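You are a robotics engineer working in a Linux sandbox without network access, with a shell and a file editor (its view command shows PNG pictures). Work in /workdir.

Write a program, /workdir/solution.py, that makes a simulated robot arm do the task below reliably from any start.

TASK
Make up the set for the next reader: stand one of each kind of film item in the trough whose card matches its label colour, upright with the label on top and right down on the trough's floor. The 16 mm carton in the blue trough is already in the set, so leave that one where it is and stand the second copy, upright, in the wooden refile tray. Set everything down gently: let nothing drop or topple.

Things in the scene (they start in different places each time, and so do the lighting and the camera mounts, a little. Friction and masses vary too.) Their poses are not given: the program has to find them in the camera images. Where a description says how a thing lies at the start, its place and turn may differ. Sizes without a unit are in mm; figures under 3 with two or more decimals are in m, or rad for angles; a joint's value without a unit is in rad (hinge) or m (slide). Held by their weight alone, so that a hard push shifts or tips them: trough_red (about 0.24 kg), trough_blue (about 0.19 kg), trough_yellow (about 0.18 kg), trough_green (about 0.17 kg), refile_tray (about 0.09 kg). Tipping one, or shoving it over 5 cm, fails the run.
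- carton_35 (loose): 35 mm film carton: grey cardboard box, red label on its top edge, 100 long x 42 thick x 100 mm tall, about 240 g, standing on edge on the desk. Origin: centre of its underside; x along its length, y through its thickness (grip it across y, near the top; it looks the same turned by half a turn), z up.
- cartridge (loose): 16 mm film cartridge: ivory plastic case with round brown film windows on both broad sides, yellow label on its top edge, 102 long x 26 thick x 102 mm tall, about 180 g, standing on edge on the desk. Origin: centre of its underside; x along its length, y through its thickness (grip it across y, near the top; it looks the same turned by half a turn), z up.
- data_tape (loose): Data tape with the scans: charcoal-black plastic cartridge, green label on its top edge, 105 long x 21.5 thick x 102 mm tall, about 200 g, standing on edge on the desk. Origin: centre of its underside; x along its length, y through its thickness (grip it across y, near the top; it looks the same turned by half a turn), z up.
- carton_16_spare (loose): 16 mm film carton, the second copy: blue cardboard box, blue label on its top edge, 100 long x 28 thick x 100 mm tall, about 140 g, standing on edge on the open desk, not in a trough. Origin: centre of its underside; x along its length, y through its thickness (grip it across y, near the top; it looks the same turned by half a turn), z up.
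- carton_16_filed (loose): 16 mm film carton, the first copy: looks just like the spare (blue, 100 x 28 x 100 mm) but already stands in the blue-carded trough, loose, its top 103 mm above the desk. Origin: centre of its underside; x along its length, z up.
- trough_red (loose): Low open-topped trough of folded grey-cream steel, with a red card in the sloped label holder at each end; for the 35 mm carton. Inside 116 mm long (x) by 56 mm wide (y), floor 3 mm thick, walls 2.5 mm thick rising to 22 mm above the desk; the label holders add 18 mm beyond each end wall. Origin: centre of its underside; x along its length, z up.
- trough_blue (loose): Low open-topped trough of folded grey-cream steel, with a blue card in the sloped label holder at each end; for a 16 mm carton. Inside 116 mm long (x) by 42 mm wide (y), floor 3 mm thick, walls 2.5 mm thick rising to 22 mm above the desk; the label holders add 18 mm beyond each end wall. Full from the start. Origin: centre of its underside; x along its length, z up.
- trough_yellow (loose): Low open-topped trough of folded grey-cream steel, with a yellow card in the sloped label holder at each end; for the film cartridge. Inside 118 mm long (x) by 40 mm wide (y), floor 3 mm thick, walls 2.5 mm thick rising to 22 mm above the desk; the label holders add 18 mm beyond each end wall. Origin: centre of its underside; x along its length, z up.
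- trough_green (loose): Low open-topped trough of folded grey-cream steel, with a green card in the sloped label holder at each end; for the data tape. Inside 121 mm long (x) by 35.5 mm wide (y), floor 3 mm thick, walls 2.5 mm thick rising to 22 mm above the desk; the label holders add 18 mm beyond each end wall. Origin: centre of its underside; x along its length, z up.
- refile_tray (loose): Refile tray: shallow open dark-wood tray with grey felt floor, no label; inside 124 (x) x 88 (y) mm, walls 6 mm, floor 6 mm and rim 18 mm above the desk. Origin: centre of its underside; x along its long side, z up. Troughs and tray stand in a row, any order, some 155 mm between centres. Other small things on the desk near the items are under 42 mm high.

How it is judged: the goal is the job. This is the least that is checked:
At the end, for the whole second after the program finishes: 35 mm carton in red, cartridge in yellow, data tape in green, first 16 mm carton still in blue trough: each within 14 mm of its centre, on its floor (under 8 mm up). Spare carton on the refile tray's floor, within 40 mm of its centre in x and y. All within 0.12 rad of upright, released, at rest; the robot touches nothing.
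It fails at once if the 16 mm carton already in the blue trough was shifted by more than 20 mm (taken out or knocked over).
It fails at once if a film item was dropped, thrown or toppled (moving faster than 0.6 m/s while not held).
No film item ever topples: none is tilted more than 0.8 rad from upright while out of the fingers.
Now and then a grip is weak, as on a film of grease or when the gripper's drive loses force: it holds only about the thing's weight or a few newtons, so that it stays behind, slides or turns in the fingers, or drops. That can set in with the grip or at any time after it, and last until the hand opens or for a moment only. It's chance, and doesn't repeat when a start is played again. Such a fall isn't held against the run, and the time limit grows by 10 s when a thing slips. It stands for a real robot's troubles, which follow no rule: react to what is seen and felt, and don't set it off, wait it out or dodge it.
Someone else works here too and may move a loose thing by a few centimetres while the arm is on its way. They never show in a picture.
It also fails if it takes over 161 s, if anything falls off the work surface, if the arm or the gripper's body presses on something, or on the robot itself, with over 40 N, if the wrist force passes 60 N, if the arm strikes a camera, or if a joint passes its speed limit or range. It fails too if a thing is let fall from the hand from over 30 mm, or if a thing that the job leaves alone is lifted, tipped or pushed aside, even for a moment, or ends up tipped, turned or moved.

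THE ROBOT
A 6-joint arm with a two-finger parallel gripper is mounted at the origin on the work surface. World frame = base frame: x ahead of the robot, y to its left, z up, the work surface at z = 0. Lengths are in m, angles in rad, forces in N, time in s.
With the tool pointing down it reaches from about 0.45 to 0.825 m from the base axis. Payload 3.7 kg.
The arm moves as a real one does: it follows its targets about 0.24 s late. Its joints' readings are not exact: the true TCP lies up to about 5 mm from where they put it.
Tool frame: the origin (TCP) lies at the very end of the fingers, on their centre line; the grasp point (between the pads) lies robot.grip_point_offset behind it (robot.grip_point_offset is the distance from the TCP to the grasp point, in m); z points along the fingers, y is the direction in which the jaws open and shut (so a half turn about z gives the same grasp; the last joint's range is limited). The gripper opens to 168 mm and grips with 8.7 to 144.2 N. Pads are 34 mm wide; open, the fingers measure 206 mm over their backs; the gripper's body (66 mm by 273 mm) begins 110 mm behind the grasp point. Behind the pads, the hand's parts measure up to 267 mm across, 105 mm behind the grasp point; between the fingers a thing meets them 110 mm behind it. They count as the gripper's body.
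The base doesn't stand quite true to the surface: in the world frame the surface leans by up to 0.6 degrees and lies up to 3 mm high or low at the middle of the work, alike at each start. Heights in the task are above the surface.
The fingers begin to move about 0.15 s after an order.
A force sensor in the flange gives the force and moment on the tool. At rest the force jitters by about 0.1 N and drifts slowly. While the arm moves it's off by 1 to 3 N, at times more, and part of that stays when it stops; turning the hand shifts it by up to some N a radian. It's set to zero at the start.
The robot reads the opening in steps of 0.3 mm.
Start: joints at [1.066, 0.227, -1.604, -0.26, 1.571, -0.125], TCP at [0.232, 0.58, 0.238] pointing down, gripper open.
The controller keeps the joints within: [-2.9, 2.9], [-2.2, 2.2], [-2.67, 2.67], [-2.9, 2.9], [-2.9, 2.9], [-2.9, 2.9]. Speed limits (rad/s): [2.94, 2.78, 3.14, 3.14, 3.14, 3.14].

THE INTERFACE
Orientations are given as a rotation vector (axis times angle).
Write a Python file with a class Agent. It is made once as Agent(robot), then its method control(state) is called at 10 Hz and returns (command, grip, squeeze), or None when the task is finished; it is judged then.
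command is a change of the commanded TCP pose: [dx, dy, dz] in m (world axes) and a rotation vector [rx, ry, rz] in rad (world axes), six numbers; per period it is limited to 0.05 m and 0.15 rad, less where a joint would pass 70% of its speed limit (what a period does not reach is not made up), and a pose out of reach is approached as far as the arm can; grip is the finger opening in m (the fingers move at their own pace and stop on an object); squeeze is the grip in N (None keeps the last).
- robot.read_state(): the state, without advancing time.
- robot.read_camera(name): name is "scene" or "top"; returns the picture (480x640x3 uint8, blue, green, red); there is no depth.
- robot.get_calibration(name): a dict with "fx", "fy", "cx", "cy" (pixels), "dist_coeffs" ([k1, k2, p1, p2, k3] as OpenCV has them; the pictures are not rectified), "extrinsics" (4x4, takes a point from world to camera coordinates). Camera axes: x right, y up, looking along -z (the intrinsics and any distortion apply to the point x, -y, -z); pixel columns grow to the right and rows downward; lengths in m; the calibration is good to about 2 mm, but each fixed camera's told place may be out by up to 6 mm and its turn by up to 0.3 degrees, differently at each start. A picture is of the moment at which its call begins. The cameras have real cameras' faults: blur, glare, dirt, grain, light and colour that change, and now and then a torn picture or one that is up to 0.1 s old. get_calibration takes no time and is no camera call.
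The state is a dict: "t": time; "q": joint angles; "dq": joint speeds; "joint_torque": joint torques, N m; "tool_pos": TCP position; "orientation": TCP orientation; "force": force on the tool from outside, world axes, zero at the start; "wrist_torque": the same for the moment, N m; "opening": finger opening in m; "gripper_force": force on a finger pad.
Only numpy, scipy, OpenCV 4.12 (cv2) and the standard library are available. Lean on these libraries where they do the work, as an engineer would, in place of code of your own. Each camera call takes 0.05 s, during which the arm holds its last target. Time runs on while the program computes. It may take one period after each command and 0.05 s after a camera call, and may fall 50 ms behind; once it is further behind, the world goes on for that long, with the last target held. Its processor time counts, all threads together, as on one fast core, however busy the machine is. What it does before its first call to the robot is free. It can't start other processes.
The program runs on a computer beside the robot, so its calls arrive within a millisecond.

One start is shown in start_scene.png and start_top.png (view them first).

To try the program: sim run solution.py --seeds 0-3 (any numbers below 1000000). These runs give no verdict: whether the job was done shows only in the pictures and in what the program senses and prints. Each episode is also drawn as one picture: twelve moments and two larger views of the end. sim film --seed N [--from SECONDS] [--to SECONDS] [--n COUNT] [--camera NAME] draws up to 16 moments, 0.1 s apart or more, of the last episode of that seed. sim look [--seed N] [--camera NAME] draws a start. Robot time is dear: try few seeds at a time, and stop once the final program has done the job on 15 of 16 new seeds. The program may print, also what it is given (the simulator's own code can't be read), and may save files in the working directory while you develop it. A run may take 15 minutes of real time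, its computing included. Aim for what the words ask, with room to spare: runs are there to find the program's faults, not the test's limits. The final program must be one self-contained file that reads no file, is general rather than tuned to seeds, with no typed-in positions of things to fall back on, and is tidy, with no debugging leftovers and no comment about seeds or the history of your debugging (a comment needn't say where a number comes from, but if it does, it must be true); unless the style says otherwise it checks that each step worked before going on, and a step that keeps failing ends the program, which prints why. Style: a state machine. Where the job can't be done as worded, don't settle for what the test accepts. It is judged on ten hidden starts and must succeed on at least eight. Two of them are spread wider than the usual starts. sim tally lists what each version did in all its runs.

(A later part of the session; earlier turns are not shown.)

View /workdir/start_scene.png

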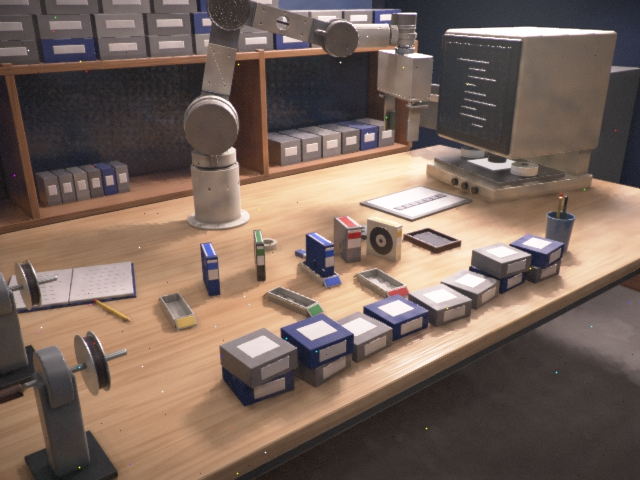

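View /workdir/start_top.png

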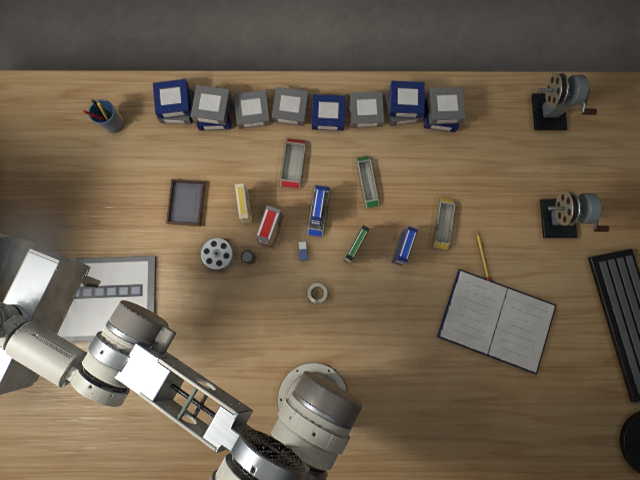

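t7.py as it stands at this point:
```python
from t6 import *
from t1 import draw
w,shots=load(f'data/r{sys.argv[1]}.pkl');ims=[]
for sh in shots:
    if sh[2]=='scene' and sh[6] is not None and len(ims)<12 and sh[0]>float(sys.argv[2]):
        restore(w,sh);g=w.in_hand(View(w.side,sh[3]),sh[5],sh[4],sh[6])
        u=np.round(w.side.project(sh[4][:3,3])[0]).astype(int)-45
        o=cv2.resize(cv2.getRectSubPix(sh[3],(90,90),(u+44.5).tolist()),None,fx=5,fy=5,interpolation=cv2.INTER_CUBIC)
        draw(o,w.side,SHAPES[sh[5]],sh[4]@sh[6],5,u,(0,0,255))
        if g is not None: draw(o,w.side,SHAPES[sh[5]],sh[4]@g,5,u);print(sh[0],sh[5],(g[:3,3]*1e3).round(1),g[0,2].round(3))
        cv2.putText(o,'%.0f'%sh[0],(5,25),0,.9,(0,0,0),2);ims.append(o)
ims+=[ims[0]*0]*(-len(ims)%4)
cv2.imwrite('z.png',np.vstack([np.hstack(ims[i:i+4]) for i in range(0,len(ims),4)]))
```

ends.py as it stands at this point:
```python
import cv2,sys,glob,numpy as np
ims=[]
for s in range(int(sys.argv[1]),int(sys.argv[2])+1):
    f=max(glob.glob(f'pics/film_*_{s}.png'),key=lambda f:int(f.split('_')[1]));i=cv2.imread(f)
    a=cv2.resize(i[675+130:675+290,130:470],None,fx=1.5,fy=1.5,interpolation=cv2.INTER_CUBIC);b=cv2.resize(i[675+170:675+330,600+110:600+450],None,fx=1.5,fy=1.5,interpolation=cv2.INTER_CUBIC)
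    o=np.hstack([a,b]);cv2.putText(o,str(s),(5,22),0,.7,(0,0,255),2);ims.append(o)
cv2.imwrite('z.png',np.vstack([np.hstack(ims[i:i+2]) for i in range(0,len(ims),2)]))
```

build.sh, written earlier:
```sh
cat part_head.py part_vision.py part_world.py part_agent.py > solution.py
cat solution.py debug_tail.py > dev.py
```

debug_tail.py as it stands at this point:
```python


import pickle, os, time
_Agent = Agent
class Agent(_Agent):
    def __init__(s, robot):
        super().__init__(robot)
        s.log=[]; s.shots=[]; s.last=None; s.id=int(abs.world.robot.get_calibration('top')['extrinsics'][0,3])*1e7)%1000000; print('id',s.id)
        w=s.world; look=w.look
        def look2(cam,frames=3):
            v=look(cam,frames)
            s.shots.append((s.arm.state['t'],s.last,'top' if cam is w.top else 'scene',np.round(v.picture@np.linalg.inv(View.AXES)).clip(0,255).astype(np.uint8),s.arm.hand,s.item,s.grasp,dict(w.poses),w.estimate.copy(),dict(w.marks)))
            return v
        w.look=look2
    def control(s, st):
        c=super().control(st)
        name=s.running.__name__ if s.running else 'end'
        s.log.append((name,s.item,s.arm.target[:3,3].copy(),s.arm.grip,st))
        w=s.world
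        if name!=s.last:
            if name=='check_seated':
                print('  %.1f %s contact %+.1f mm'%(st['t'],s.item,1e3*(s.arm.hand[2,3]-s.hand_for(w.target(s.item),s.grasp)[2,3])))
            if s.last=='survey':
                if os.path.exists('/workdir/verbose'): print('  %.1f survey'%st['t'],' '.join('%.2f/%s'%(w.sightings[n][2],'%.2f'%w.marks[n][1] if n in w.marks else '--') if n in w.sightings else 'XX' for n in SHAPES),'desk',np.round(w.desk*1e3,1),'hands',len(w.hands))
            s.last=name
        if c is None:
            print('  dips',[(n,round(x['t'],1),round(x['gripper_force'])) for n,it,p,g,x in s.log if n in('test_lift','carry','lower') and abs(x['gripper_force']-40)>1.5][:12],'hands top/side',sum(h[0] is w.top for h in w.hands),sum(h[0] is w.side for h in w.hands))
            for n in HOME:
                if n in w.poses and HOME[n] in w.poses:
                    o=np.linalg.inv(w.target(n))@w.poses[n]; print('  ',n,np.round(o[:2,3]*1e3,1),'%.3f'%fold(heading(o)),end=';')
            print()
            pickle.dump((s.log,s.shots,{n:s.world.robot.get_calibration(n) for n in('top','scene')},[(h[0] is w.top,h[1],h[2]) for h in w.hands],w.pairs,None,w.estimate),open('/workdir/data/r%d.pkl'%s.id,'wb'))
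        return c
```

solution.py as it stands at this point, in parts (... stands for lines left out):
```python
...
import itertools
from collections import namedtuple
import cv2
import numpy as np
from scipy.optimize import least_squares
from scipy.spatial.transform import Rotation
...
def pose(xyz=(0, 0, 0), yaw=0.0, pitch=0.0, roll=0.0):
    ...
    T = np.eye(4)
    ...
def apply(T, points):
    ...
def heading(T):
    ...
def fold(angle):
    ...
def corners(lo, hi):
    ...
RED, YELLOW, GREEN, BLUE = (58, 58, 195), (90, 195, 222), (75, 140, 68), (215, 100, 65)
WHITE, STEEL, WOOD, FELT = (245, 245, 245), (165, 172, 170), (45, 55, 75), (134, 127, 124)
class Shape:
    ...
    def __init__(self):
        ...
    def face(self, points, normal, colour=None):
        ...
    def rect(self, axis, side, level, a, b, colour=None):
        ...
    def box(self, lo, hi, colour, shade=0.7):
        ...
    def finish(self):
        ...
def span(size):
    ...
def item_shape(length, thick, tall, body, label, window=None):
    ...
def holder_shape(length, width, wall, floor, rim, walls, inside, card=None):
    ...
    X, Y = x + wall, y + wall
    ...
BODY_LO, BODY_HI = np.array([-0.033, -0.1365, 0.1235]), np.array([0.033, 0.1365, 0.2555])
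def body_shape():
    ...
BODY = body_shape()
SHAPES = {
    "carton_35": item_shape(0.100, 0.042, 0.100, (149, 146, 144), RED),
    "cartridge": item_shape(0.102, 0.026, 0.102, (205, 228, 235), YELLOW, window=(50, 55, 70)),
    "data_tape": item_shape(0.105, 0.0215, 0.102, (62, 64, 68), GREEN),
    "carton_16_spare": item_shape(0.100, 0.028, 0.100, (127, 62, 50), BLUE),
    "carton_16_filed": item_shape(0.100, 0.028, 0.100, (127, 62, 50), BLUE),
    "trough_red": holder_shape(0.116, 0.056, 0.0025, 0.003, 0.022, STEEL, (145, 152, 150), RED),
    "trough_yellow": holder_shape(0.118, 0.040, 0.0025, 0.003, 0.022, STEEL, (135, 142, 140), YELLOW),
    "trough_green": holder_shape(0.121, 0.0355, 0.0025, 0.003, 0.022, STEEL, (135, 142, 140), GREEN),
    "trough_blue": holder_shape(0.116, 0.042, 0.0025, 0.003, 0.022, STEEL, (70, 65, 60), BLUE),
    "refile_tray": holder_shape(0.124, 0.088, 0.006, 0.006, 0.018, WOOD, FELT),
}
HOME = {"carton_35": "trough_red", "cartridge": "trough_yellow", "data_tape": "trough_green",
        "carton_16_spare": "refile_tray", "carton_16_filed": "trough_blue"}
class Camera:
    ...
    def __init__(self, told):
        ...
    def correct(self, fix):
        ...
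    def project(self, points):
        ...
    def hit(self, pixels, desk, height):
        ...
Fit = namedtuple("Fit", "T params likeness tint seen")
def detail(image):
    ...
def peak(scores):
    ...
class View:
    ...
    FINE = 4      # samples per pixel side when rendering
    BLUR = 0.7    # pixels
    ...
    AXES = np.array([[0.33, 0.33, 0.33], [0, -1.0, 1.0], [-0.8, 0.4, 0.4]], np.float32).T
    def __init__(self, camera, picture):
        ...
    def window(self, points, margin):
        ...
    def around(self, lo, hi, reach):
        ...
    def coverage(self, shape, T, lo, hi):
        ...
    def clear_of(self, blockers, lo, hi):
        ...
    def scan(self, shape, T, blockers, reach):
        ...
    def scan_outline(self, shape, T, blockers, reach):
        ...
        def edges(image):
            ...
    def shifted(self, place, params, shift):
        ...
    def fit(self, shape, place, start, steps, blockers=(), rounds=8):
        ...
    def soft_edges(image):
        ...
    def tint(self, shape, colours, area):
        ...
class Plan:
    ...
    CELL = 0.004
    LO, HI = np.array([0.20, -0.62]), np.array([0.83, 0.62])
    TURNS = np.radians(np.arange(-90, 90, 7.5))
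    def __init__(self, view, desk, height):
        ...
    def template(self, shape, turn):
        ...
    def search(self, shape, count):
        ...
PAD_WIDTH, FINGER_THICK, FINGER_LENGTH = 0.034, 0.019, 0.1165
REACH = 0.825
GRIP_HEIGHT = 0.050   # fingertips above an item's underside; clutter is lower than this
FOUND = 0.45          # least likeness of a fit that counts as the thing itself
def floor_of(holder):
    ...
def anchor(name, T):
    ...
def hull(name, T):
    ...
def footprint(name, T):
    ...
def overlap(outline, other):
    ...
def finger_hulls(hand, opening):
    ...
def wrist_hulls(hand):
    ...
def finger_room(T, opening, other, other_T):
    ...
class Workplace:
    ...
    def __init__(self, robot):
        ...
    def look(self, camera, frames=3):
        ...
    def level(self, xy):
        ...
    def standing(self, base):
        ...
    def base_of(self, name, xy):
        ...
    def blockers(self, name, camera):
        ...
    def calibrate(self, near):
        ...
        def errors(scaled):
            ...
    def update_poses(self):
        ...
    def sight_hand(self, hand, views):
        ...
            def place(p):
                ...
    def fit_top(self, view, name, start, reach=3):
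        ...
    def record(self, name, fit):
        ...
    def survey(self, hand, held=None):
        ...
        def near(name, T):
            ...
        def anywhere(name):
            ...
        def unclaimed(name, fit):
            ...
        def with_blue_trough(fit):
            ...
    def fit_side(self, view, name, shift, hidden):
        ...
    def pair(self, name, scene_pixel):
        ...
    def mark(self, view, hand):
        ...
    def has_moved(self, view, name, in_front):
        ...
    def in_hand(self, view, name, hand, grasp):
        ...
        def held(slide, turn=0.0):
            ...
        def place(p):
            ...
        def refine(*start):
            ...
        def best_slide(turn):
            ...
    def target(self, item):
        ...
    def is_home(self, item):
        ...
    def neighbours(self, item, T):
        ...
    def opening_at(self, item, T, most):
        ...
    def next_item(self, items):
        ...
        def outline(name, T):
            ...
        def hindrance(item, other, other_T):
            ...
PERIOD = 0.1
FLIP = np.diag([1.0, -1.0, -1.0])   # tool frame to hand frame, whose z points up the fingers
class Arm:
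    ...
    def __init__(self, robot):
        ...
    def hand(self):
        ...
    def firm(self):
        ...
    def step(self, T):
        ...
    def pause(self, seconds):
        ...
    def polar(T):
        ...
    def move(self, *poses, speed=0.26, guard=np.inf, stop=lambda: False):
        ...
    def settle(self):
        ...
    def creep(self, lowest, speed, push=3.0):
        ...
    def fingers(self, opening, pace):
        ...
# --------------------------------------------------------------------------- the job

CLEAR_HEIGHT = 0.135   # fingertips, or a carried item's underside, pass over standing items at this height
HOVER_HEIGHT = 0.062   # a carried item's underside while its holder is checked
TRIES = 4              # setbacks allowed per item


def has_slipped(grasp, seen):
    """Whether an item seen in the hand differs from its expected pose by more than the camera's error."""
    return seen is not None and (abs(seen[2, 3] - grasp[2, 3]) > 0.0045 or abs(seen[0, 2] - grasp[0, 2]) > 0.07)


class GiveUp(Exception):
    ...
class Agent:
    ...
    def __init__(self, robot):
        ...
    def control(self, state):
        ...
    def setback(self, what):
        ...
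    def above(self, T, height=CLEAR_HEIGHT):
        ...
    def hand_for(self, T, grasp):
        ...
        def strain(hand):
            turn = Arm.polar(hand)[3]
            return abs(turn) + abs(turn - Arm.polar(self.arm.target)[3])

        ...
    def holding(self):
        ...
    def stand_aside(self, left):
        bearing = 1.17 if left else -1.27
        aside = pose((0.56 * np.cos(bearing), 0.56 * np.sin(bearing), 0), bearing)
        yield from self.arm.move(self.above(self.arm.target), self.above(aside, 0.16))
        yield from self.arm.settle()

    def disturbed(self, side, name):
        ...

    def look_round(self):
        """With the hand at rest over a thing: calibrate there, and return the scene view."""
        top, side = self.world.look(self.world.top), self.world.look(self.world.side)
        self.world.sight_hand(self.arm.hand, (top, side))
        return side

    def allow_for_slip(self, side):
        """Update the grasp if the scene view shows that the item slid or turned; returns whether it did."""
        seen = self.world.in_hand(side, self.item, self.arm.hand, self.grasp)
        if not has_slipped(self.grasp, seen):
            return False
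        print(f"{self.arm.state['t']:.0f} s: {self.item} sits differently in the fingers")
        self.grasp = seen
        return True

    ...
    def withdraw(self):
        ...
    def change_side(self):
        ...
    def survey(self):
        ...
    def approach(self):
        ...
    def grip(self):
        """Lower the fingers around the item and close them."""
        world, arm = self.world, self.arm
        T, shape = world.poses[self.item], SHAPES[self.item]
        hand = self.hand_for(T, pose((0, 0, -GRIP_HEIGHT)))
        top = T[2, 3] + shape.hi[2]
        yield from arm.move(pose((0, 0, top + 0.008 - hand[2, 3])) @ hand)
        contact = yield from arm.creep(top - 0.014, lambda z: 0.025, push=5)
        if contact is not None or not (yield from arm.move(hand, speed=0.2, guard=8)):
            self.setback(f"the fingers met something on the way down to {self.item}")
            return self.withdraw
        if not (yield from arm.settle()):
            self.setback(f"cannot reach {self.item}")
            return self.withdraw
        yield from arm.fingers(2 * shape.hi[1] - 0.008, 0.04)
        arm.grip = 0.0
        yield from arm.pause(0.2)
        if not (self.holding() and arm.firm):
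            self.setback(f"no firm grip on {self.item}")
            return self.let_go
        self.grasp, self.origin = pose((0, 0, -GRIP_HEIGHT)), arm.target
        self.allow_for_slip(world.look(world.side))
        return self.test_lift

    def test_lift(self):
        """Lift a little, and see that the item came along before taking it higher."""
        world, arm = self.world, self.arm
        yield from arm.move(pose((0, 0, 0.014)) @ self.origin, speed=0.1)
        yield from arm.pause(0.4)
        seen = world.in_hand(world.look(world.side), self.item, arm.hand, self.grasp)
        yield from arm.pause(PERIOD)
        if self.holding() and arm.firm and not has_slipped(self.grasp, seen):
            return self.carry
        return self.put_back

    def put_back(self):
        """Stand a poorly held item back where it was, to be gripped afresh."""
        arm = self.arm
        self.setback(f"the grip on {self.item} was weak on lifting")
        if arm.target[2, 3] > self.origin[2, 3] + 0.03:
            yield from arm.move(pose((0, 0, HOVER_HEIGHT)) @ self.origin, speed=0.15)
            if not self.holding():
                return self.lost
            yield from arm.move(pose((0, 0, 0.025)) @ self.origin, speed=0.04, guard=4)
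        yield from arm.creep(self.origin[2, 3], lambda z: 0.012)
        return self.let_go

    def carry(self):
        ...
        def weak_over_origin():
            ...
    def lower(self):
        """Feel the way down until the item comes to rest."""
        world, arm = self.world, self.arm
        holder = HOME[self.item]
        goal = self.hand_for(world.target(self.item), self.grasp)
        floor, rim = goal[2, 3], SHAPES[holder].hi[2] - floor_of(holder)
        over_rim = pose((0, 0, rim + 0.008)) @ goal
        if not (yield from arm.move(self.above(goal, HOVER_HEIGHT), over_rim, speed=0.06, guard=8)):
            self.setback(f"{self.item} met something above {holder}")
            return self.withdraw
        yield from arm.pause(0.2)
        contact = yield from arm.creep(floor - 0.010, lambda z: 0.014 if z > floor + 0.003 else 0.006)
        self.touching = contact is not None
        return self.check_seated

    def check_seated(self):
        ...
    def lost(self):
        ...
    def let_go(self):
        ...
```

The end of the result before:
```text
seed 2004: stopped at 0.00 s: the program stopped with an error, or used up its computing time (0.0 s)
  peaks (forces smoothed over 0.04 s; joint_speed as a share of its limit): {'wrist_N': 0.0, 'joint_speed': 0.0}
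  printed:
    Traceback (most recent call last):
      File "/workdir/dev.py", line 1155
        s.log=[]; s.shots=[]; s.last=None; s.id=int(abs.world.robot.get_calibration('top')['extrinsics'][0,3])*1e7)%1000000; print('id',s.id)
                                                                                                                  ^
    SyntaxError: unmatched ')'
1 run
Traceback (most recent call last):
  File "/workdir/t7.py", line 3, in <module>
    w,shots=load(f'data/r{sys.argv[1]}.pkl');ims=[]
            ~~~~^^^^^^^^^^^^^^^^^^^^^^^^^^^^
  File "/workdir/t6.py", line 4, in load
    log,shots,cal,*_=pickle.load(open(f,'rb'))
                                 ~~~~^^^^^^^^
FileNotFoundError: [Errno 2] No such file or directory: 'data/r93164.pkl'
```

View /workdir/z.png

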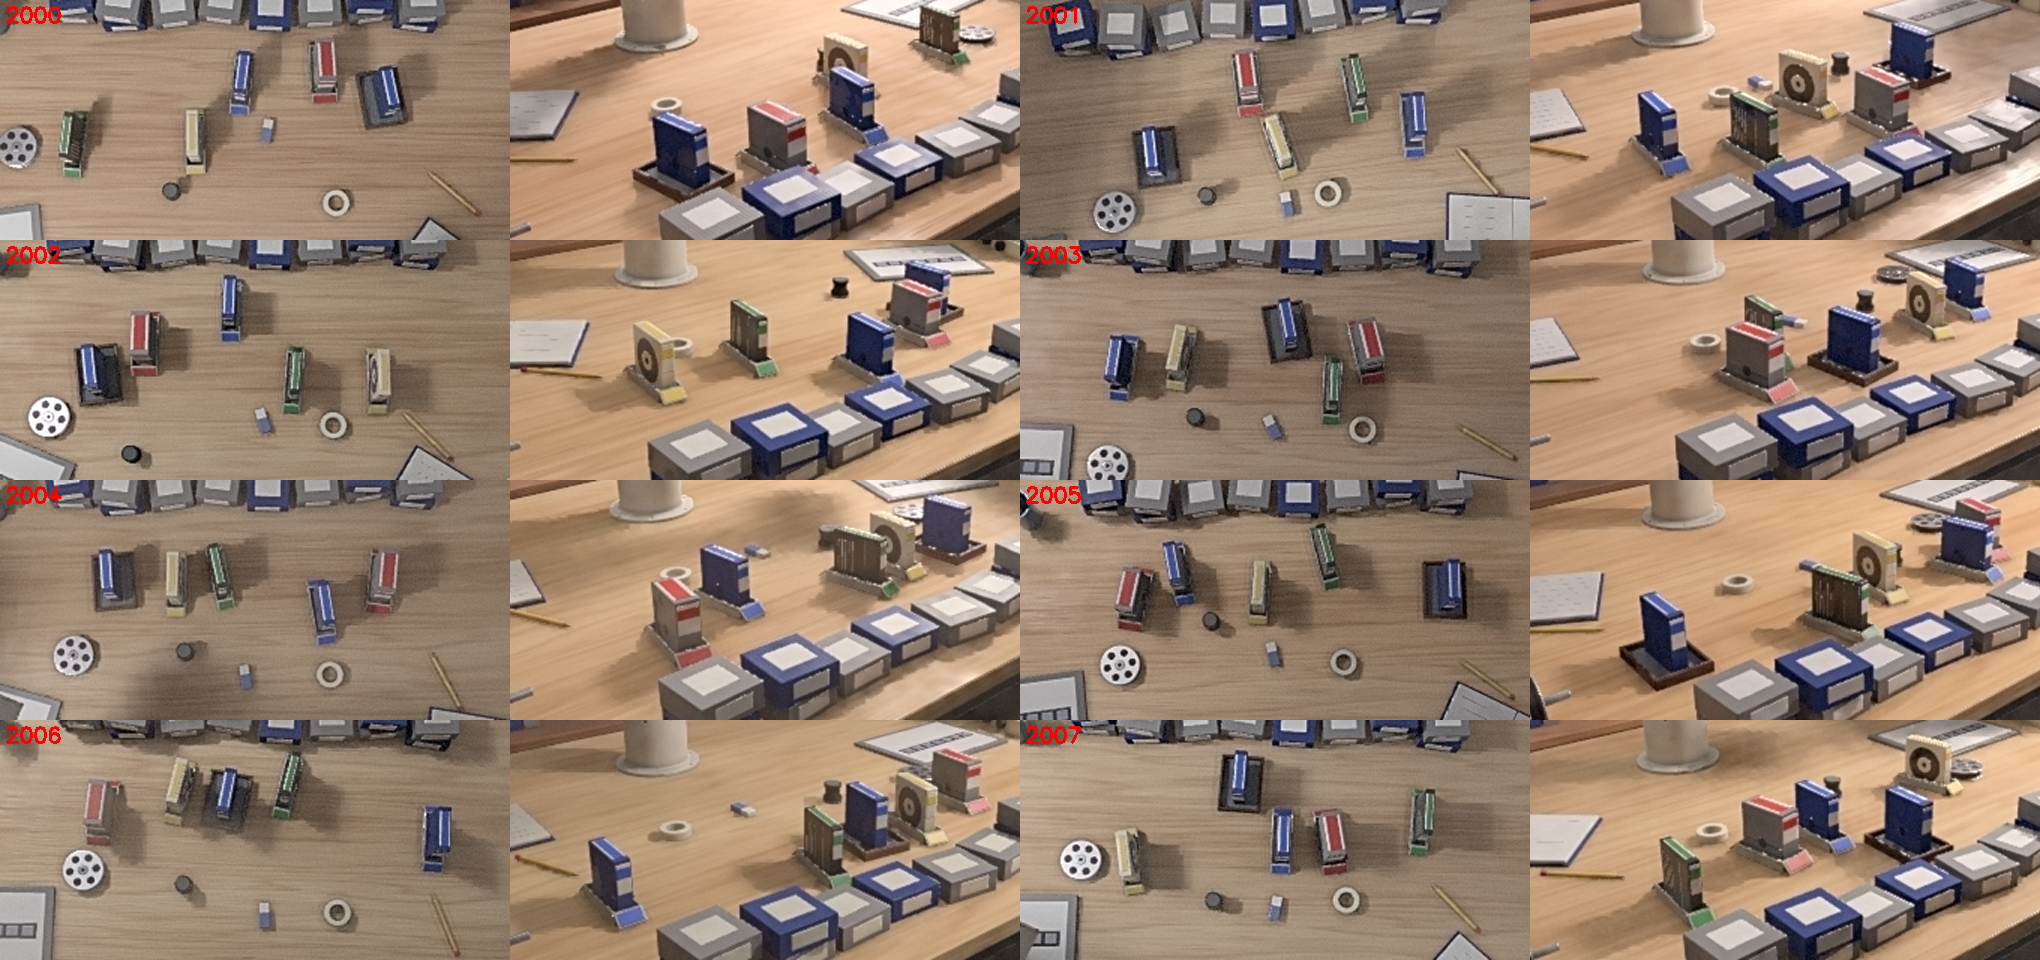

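```bash
cd /workdir; sed -i 's/int(abs.world.robot/int(abs(robot/' debug_tail.py; sh build.sh; python3 -m py_compile dev.py && grep -n "get_calibration" debug_tail.py | cut -c1-170 && sim run dev.py --seeds 2004 | cut -c1-250; python3 t7.py 93164 70
```

View /workdir/z.png

```text
8:        s.log=[]; s.shots=[]; s.last=None; s.id=int(abs(robot.get_calibration('top')['extrinsics'][0,3])*1e7)%1000000; print('id',s.id)
32:            pickle.dump((s.log,s.shots,{n:s.world.robot.get_calibration(n) for n in('top','scene')},[(h[0] is w.top,h[1],h[2]) for h in w.hands],w.pairs,None,w.estimat
seed 2004: ran (109.39 s, 7.49 s of it while the program computed)
  peaks (forces smoothed over 0.04 s; joint_speed as a share of its limit): {'wrist_N': 12.24, 'joint_speed': 0.34}; upsets: ['carton_35 was moved 35 mm at 6.8 s']
  printed:
    id 93164
    8 s: carton_35 has been moved
    19 s: no firm grip on carton_35
      38.4 carton_35 contact +1.2 mm
      59.9 carton_16_spare contact -0.9 mm
      80.6 cartridge contact +6.5 mm
    81 s: cartridge sits differently in the fingers
    93 s: data_tape sits differently in the fingers
      102.5 data_tape contact -3.3 mm
    107 s: every item is seen in its place
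      dips [('lower', 79.8, 30)] hands top/side 10 17
       carton_35 [0.7 1.4] -0.001;   cartridge [-1.6 -1.5] -0.002;   data_tape [-0.4  1.2] -0.011;   carton_16_spare [-0.1 -1. ] 0.009;   carton_16_filed [ 1.2 -0.8] -0.034;
seed 2004 drawn, picture: /workdir/pics/film_38_2004.png
1 run
72.325 cartridge [  0.    0.  -52.4] 0.0
73.375 cartridge [  0.    0.  -52.1] 0.0
77.025 cartridge [  0.    0.  -50.7] 0.0
80.6917 cartridge [  0.    0.  -57.6] 0.0
92.9583 data_tape [  0.    0.  -55.3] 0.0
94.0083 data_tape [  0.    0.  -52.6] 0.0
97.6583 data_tape [  0.   0. -51.] 0.0
102.65 data_tape [  0.    0.  -51.9] 0.0
```

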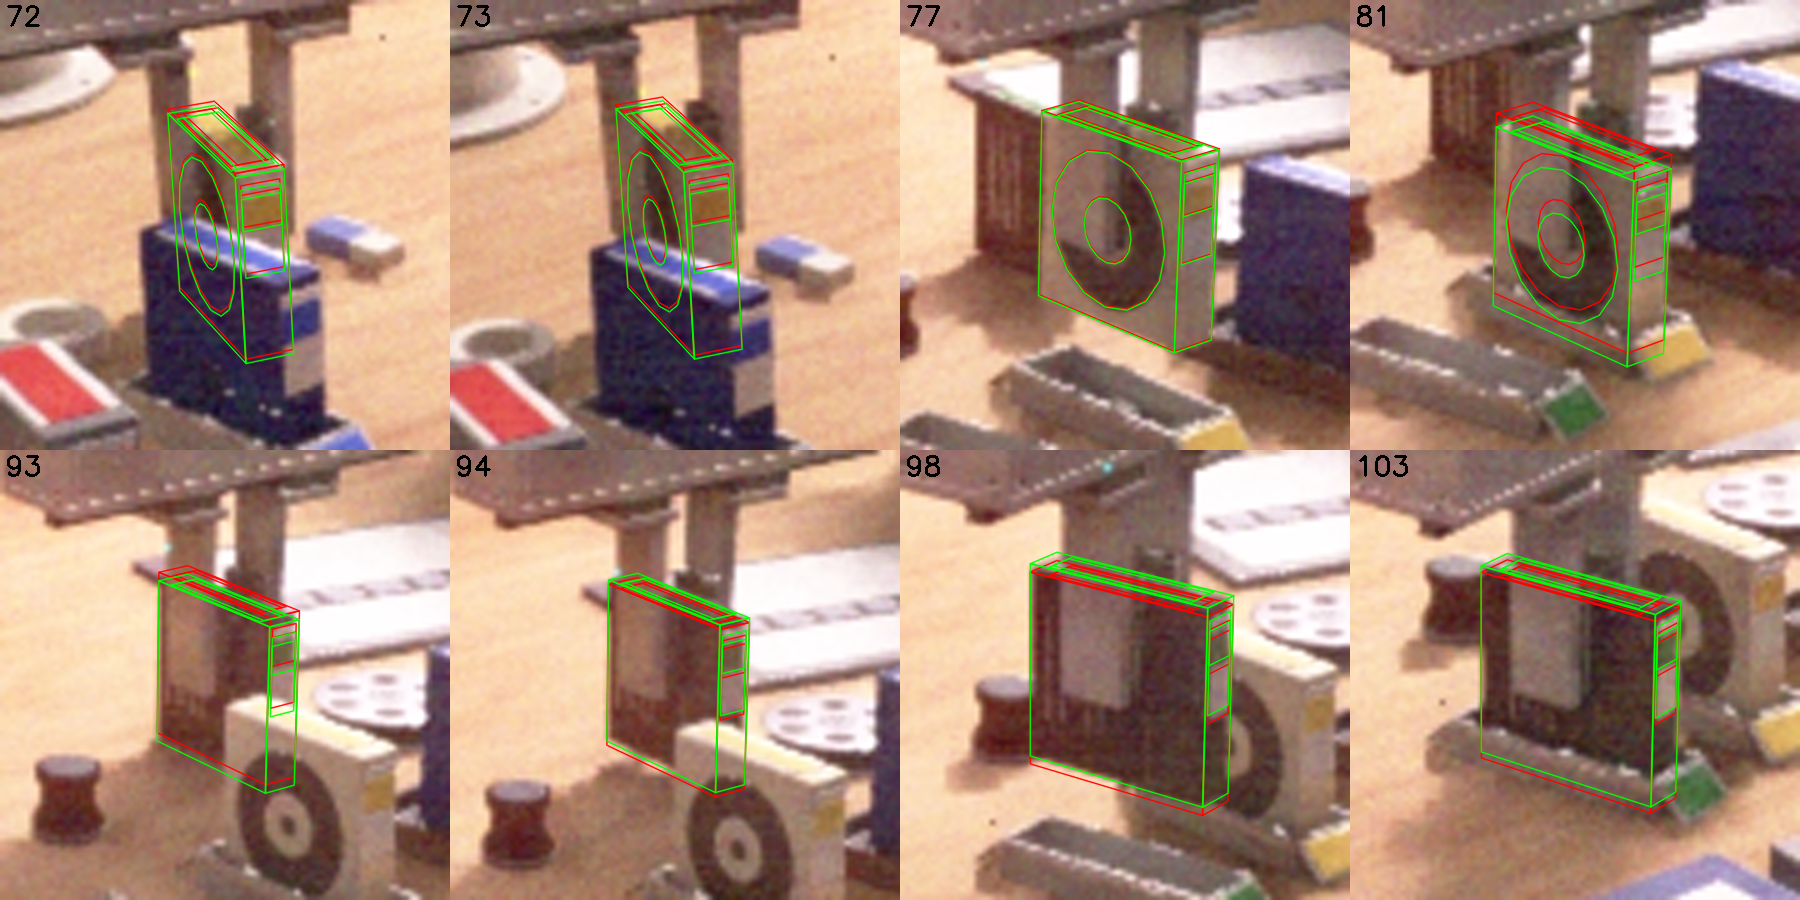

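```bash
cd /workdir; cat solution.py > pb.py; cat >> pb.py <<'E'

_A=Agent
class Agent(_A):
    def test_lift(s):
        arm=s.arm
        for lift,v in((0,.012),(0,.005),(.002,.012),(.002,.005),(.014,.014)):
            yield from arm.move(pose((0,0,lift))@s.origin); yield from arm.pause(.8)
            f0=arm.state['force'][2];F=[]
            for g in (arm.creep(s.origin[2,3]-.014,lambda z:v),arm.pause(.5)):
                for c in g: yield c; F.append(round(arm.state['force'][2]-f0))
            print(lift,v,'r %.2f'%np.hypot(*s.origin[:2,3]),F[-10:])
        return None
E
sim run pb.py --seeds 2004 | cut -c1-200
```

```text
seed 2004: ran (32.27 s, 4.33 s of it while the program computed)
  peaks (forces smoothed over 0.04 s; joint_speed as a share of its limit): {'wrist_N': 43.01, 'joint_speed': 0.29}; upsets: ['carton_35 was moved 35 mm at 6.8 s']
  printed:
    8 s: carton_35 has been moved
    0 0.012 r 0.52 [1, 10, 25, 22, 6, 5, 5, 5]
    0 0.005 r 0.52 [0, 0, 9, 16, 17, 3, 2, 1, 1]
    0.002 0.012 r 0.52 [0, 0, 0, 24, 38, 17, 7, 4, 3, 3]
    0.002 0.005 r 0.52 [0, 0, 0, 3, 13, 12, 4, 3, 2, 2]
    0.014 0.014 r 0.52 [1, 1, 1, 25, 43, 21, 9, 6, 7, 6]
seed 2004 drawn, picture: /workdir/pics/film_39_2004.png
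1 run
```

```bash
cd /workdir; python3 - <<'E'
s=open('part_agent.py').read()
s=s.replace('''TRIES = 4 ''','''TOUCH_SPEED = 0.005    # m/s where a contact is expected: the arm is stiff and stops late
PROBE_SPEED = 0.009    # m/s where one is only possible
FINE_SLIDE = 0.0045    # the least slide the scene camera can be trusted to show
COARSE_SLIDE = 0.008   # the same for an item down among the others, which may hide much of it
TRIES = 4 ''')
s=s.replace("def has_slipped(grasp, seen):","def has_slipped(grasp, seen, slide):").replace("grasp[2, 3]) > 0.0045","grasp[2, 3]) > slide")
s=s.replace("def allow_for_slip(self, side):","def allow_for_slip(self, side, slide=FINE_SLIDE):").replace("        if not has_slipped(self.grasp, seen):","        if not has_slipped(self.grasp, seen, slide):")
s=s.replace("arm.target\n        self.allow_for_slip(world.look(world.side))","arm.target\n        self.allow_for_slip(world.look(world.side), COARSE_SLIDE)")
s=s.replace("and not has_slipped(self.grasp, seen):","and not has_slipped(self.grasp, seen, COARSE_SLIDE):")
s=s.replace("top + 0.008 - hand","top + 0.006 - hand").replace("arm.creep(top - 0.014, lambda z: 0.025, push=5)","arm.creep(top - 0.007, lambda z: PROBE_SPEED, push=4)")
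s=s.replace("lambda z: 0.012)","lambda z: TOUCH_SPEED)").replace("lambda z: 0.014 if z > floor + 0.003 else 0.006","lambda z: PROBE_SPEED if z > floor + 0.002 else TOUCH_SPEED")
s=s.replace("rim + 0.008)","rim + 0.007)")
open('part_agent.py','w').write(s)
E
sh build.sh; python3 -m py_compile solution.py; awk 'length>120{print FNR": "length}' solution.py; grep -n "_SLIDE\|_SPEED" solution.py; sim run solution.py --seeds 3000-3007 | grep -v drawn | cut -c1-250; python3 ends.py 3000 3007
```

View /workdir/z.png

```text
896:TOUCH_SPEED = 0.005    # m/s where a contact is expected: the arm is stiff and stops late
897:PROBE_SPEED = 0.009    # m/s where one is only possible
898:FINE_SLIDE = 0.0045    # the least slide the scene camera can be trusted to show
899:COARSE_SLIDE = 0.008   # the same for an item down among the others, which may hide much of it
983:    def allow_for_slip(self, side, slide=FINE_SLIDE):
1038:        contact = yield from arm.creep(top - 0.007, lambda z: PROBE_SPEED, push=4)
1052:        self.allow_for_slip(world.look(world.side), COARSE_SLIDE)
1062:        if self.holding() and arm.firm and not has_slipped(self.grasp, seen, COARSE_SLIDE):
1075:        yield from arm.creep(self.origin[2, 3], lambda z: TOUCH_SPEED)
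1112:        contact = yield from arm.creep(floor - 0.010, lambda z: PROBE_SPEED if z > floor + 0.002 else TOUCH_SPEED)
seed 3000: ran (106.62 s, 6.33 s of it while the program computed)
  peaks (forces smoothed over 0.04 s; joint_speed as a share of its limit): {'wrist_N': 10.44, 'joint_speed': 0.33}; upsets: ['carton_35 was moved 17 mm at 5.2 s']
  printed:
    6 s: carton_35 has been moved
    104 s: every item is seen in its place
seed 3001: ran (110.37 s, 6.67 s of it while the program computed)
  peaks (forces smoothed over 0.04 s; joint_speed as a share of its limit): {'wrist_N': 11.53, 'joint_speed': 0.3}
  printed:
    58 s: no firm grip on carton_35
    108 s: every item is seen in its place
seed 3002: ran (115.96 s, 8.36 s of it while the program computed)
  peaks (forces smoothed over 0.04 s; joint_speed as a share of its limit): {'wrist_N': 8.58, 'joint_speed': 0.42}
  printed:
    38 s: the grip on carton_35 was weak on lifting
    113 s: every item is seen in its place
seed 3003: ran (100.12 s, 6.42 s of it while the program computed)
  peaks (forces smoothed over 0.04 s; joint_speed as a share of its limit): {'wrist_N': 10.55, 'joint_speed': 0.37}
  printed:
    98 s: every item is seen in its place
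seed 3004: ran (124.17 s, 6.17 s of it while the program computed)
  peaks (forces smoothed over 0.04 s; joint_speed as a share of its limit): {'wrist_N': 9.78, 'joint_speed': 0.34}
  printed:
    81 s: the grip on carton_16_spare was weak on lifting
    96 s: no firm grip on carton_16_spare
    122 s: every item is seen in its place
seed 3005: ran (105.31 s, 7.51 s of it while the program computed)
  peaks (forces smoothed over 0.04 s; joint_speed as a share of its limit): {'wrist_N': 9.56, 'joint_speed': 0.31}; upsets: ['carton_35 was moved 35 mm at 7.1 s']
  printed:
    8 s: carton_35 has been moved
    103 s: every item is seen in its place
seed 3006: ran (117.2 s, 6.3 s of it while the program computed)
  peaks (forces smoothed over 0.04 s; joint_speed as a share of its limit): {'wrist_N': 9.45, 'joint_speed': 0.4}; upsets: ['carton_35 was moved 27 mm at 5.4 s']
  printed:
    7 s: carton_35 has been moved
    89 s: the grip on carton_16_spare was weak on lifting
    115 s: every item is seen in its place
seed 3007: ran (102.78 s, 7.68 s of it while the program computed)
  peaks (forces smoothed over 0.04 s; joint_speed as a share of its limit): {'wrist_N': 9.44, 'joint_speed': 0.31}; upsets: ['carton_35 was moved 22 mm at 16.0 s']
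  printed:
    100 s: every item is seen in its place
8 run
```

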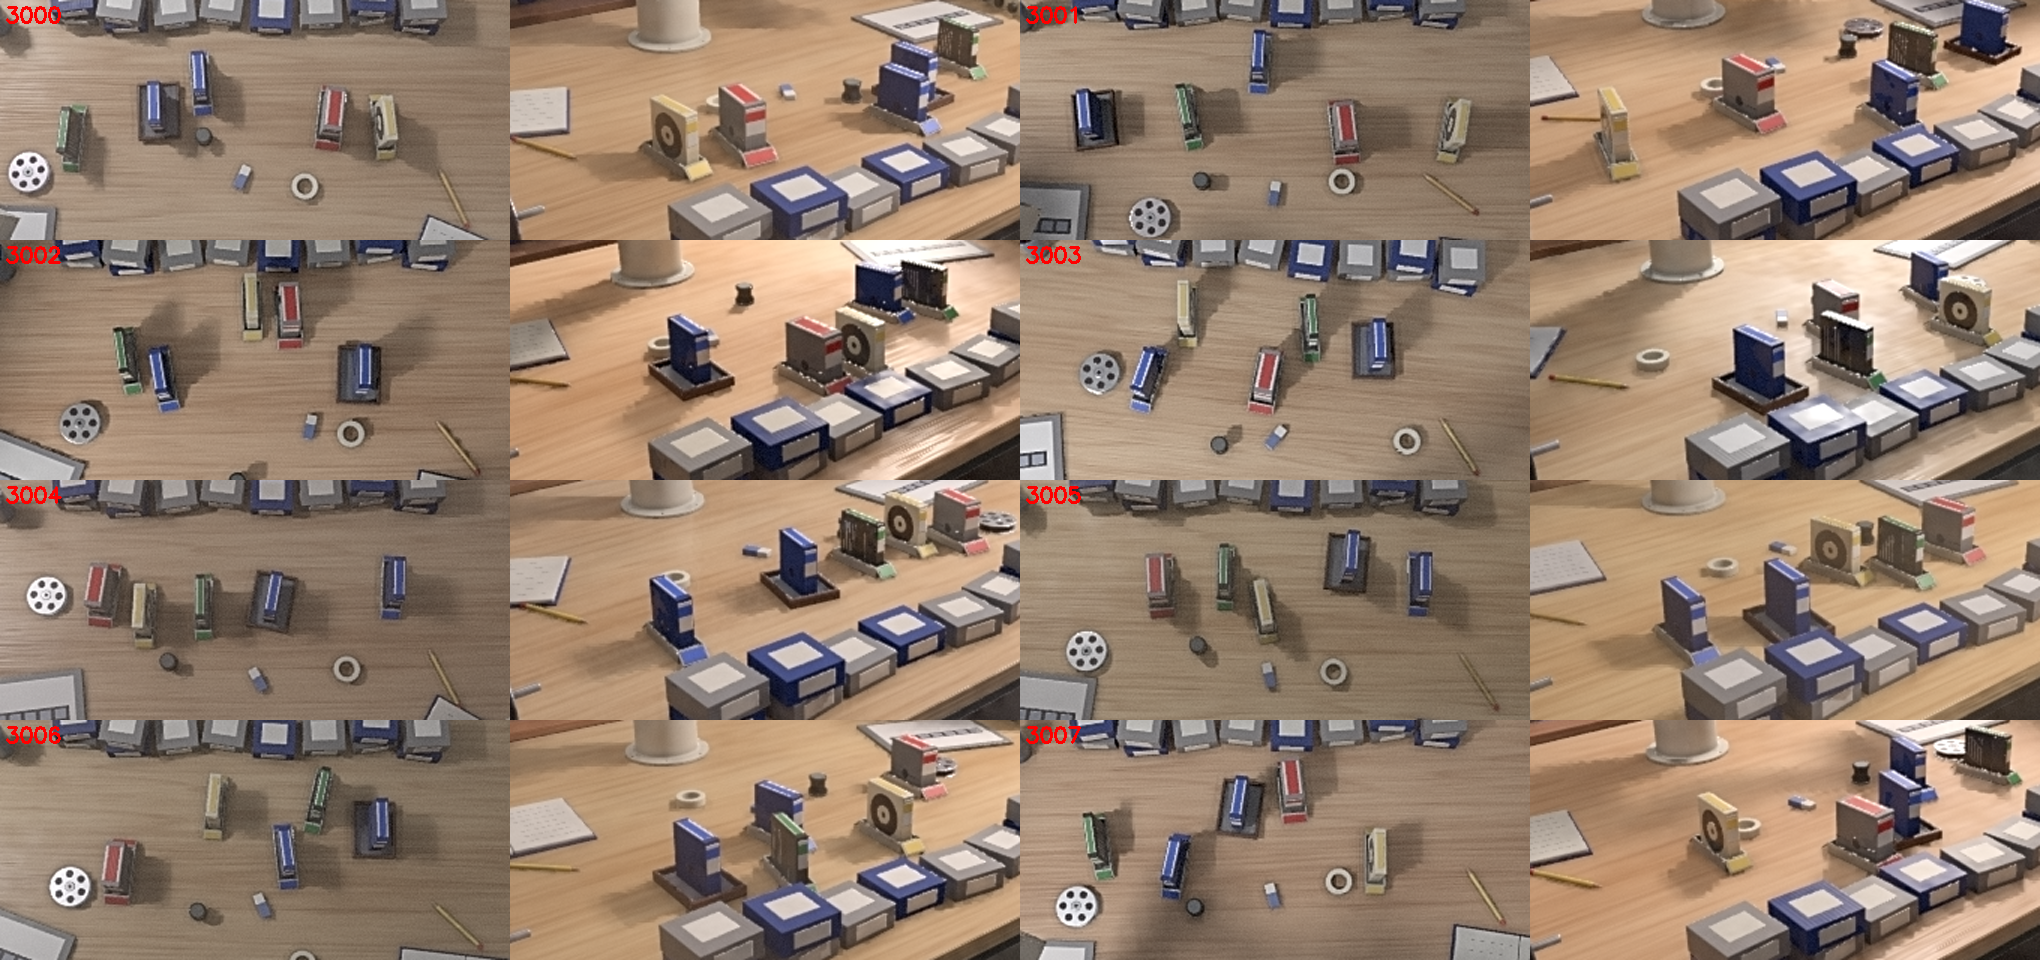

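```bash
cd /workdir; sim run solution.py --seeds 3008-3015 | grep -v drawn | cut -c1-250; python3 ends.py 3008 3015; sim tally
```

View /workdir/z.png

```text
seed 3008: ran (104.47 s, 6.87 s of it while the program computed)
  peaks (forces smoothed over 0.04 s; joint_speed as a share of its limit): {'wrist_N': 10.92, 'joint_speed': 0.42}; upsets: ['carton_35 was moved 26 mm at 30.3 s']
  printed:
    32 s: carton_35 has been moved
    102 s: every item is seen in its place
seed 3009: ran (119.8 s, 6.7 s of it while the program computed)
  peaks (forces smoothed over 0.04 s; joint_speed as a share of its limit): {'wrist_N': 9.5, 'joint_speed': 0.42}; upsets: ['carton_35 was moved 21 mm at 6.3 s']
  printed:
    8 s: carton_35 has been moved
    92 s: no firm grip on cartridge
    118 s: every item is seen in its place
seed 3010: ran (105.96 s, 6.66 s of it while the program computed)
  peaks (forces smoothed over 0.04 s; joint_speed as a share of its limit): {'wrist_N': 8.5, 'joint_speed': 0.39}; upsets: ['carton_35 was moved 18 mm at 5.8 s']
  printed:
    7 s: carton_35 has been moved
    104 s: every item is seen in its place
seed 3011: ran (115.64 s, 6.74 s of it while the program computed)
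  peaks (forces smoothed over 0.04 s; joint_speed as a share of its limit): {'wrist_N': 10.27, 'joint_speed': 0.37}; upsets: ['carton_35 was moved 27 mm at 15.1 s']
  printed:
    44 s: data_tape sits differently in the fingers
    87 s: no firm grip on carton_16_spare
    114 s: every item is seen in its place
seed 3012: ran (109.93 s, 6.63 s of it while the program computed)
  peaks (forces smoothed over 0.04 s; joint_speed as a share of its limit): {'wrist_N': 7.65, 'joint_speed': 0.32}
  printed:
    12 s: no firm grip on data_tape
    29 s: data_tape sits differently in the fingers
    107 s: every item is seen in its place
seed 3013: ran (96.93 s, 5.93 s of it while the program computed)
  peaks (forces smoothed over 0.04 s; joint_speed as a share of its limit): {'wrist_N': 8.85, 'joint_speed': 0.37}
  printed:
    95 s: every item is seen in its place
seed 3014: ran (107.07 s, 6.97 s of it while the program computed)
  peaks (forces smoothed over 0.04 s; joint_speed as a share of its limit): {'wrist_N': 8.48, 'joint_speed': 0.34}; upsets: ['carton_35 was moved 22 mm at 5.5 s']
  printed:
    7 s: carton_35 has been moved
    105 s: every item is seen in its place
seed 3015: ran (105.95 s, 6.65 s of it while the program computed)
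  peaks (forces smoothed over 0.04 s; joint_speed as a share of its limit): {'wrist_N': 9.54, 'joint_speed': 0.34}; upsets: ['carton_35 was moved 17 mm at 6.9 s']
  printed:
    8 s: carton_35 has been moved
    53 s: cartridge sits differently in the fingers
    104 s: every item is seen in its place
8 run
versions 1-3: 4 runs
version 4, dev.py: 8 runs, on seeds 2-9; peak wrist force 13 N, highest fall 0 mm, largest shift of a thing to be left alone 0 mm
version 5, inj.py: 1 runs, on seeds 11; peak wrist force 4 N, highest fall 0 mm, largest shift of a thing to be left alone 0 mm
version 6, dev.py: 1 runs, on seeds 54; peak wrist force 13 N, highest fall 0 mm, largest shift of a thing to be left alone 0 mm
version 7, inj.py: 1 runs, on seeds 11; peak wrist force 17 N, highest fall 0 mm, largest shift of a thing to be left alone 0 mm
version 8, dev.py: 4 runs, on seeds 18,39,47,54; peak wrist force 14 N, highest fall 0 mm, largest shift of a thing to be left alone 0 mm
version 9, solution.py: 8 runs, on seeds 1000-1007; peak wrist force 12 N, highest fall 0 mm, largest shift of a thing to be left alone 0 mm
version 10, solution.py: 8 runs, on seeds 2000-2007; peak wrist force 32 N, highest fall 0 mm, largest shift of a thing to be left alone 0 mm
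version 11, dev.py: 1 runs, on seeds 2004; peak wrist force 9 N, highest fall 0 mm, largest shift of a thing to be left alone 0 mm
version 12, dev.py: 1 runs, on seeds 2004; peak wrist force 0 N, highest fall 0 mm, largest shift of a thing to be left alone 0 mm
version 13, dev.py: 1 runs, on seeds 2004; peak wrist force 12 N, highest fall 0 mm, largest shift of a thing to be left alone 0 mm
version 14, pb.py: 1 runs, on seeds 2004; peak wrist force 43 N, highest fall 0 mm, largest shift of a thing to be left alone 0 mm
version 15, solution.py as it stands: 16 runs, on seeds 3000-3015; peak wrist force 12 N, highest fall 0 mm, largest shift of a thing to be left alone 1 mm
```

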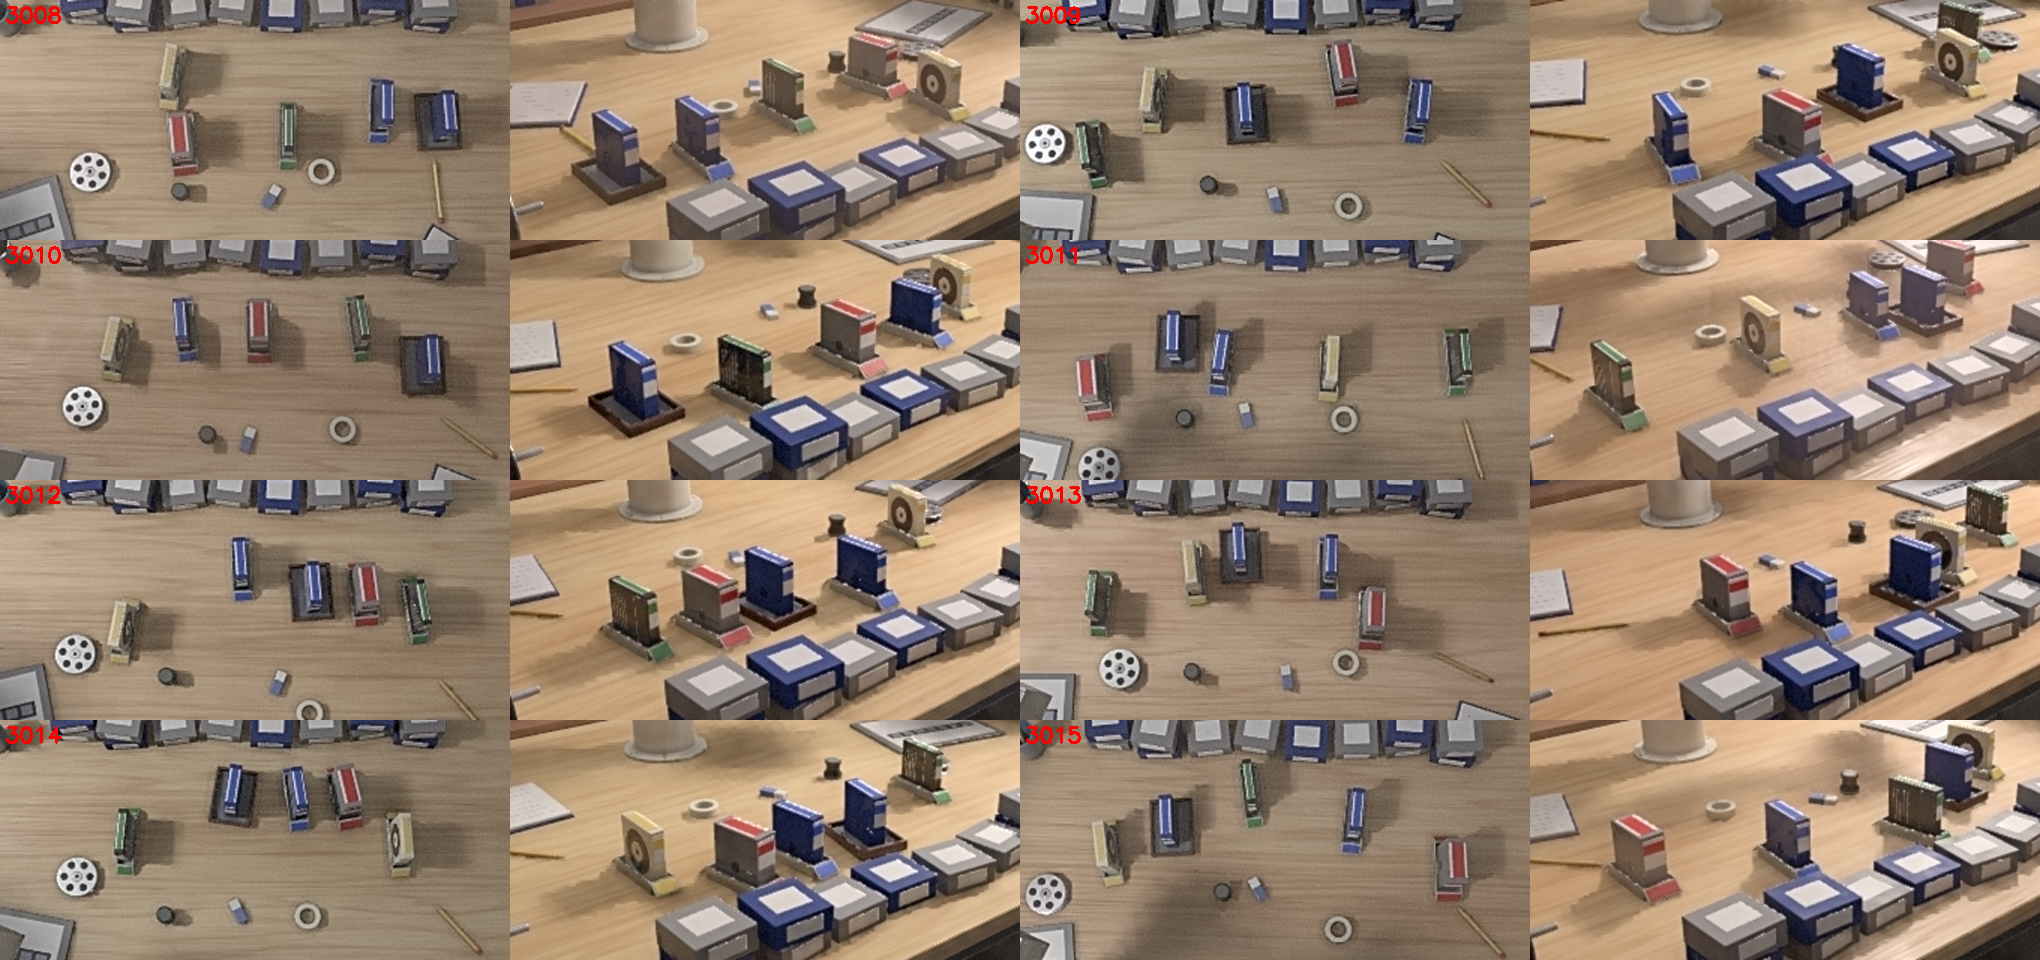

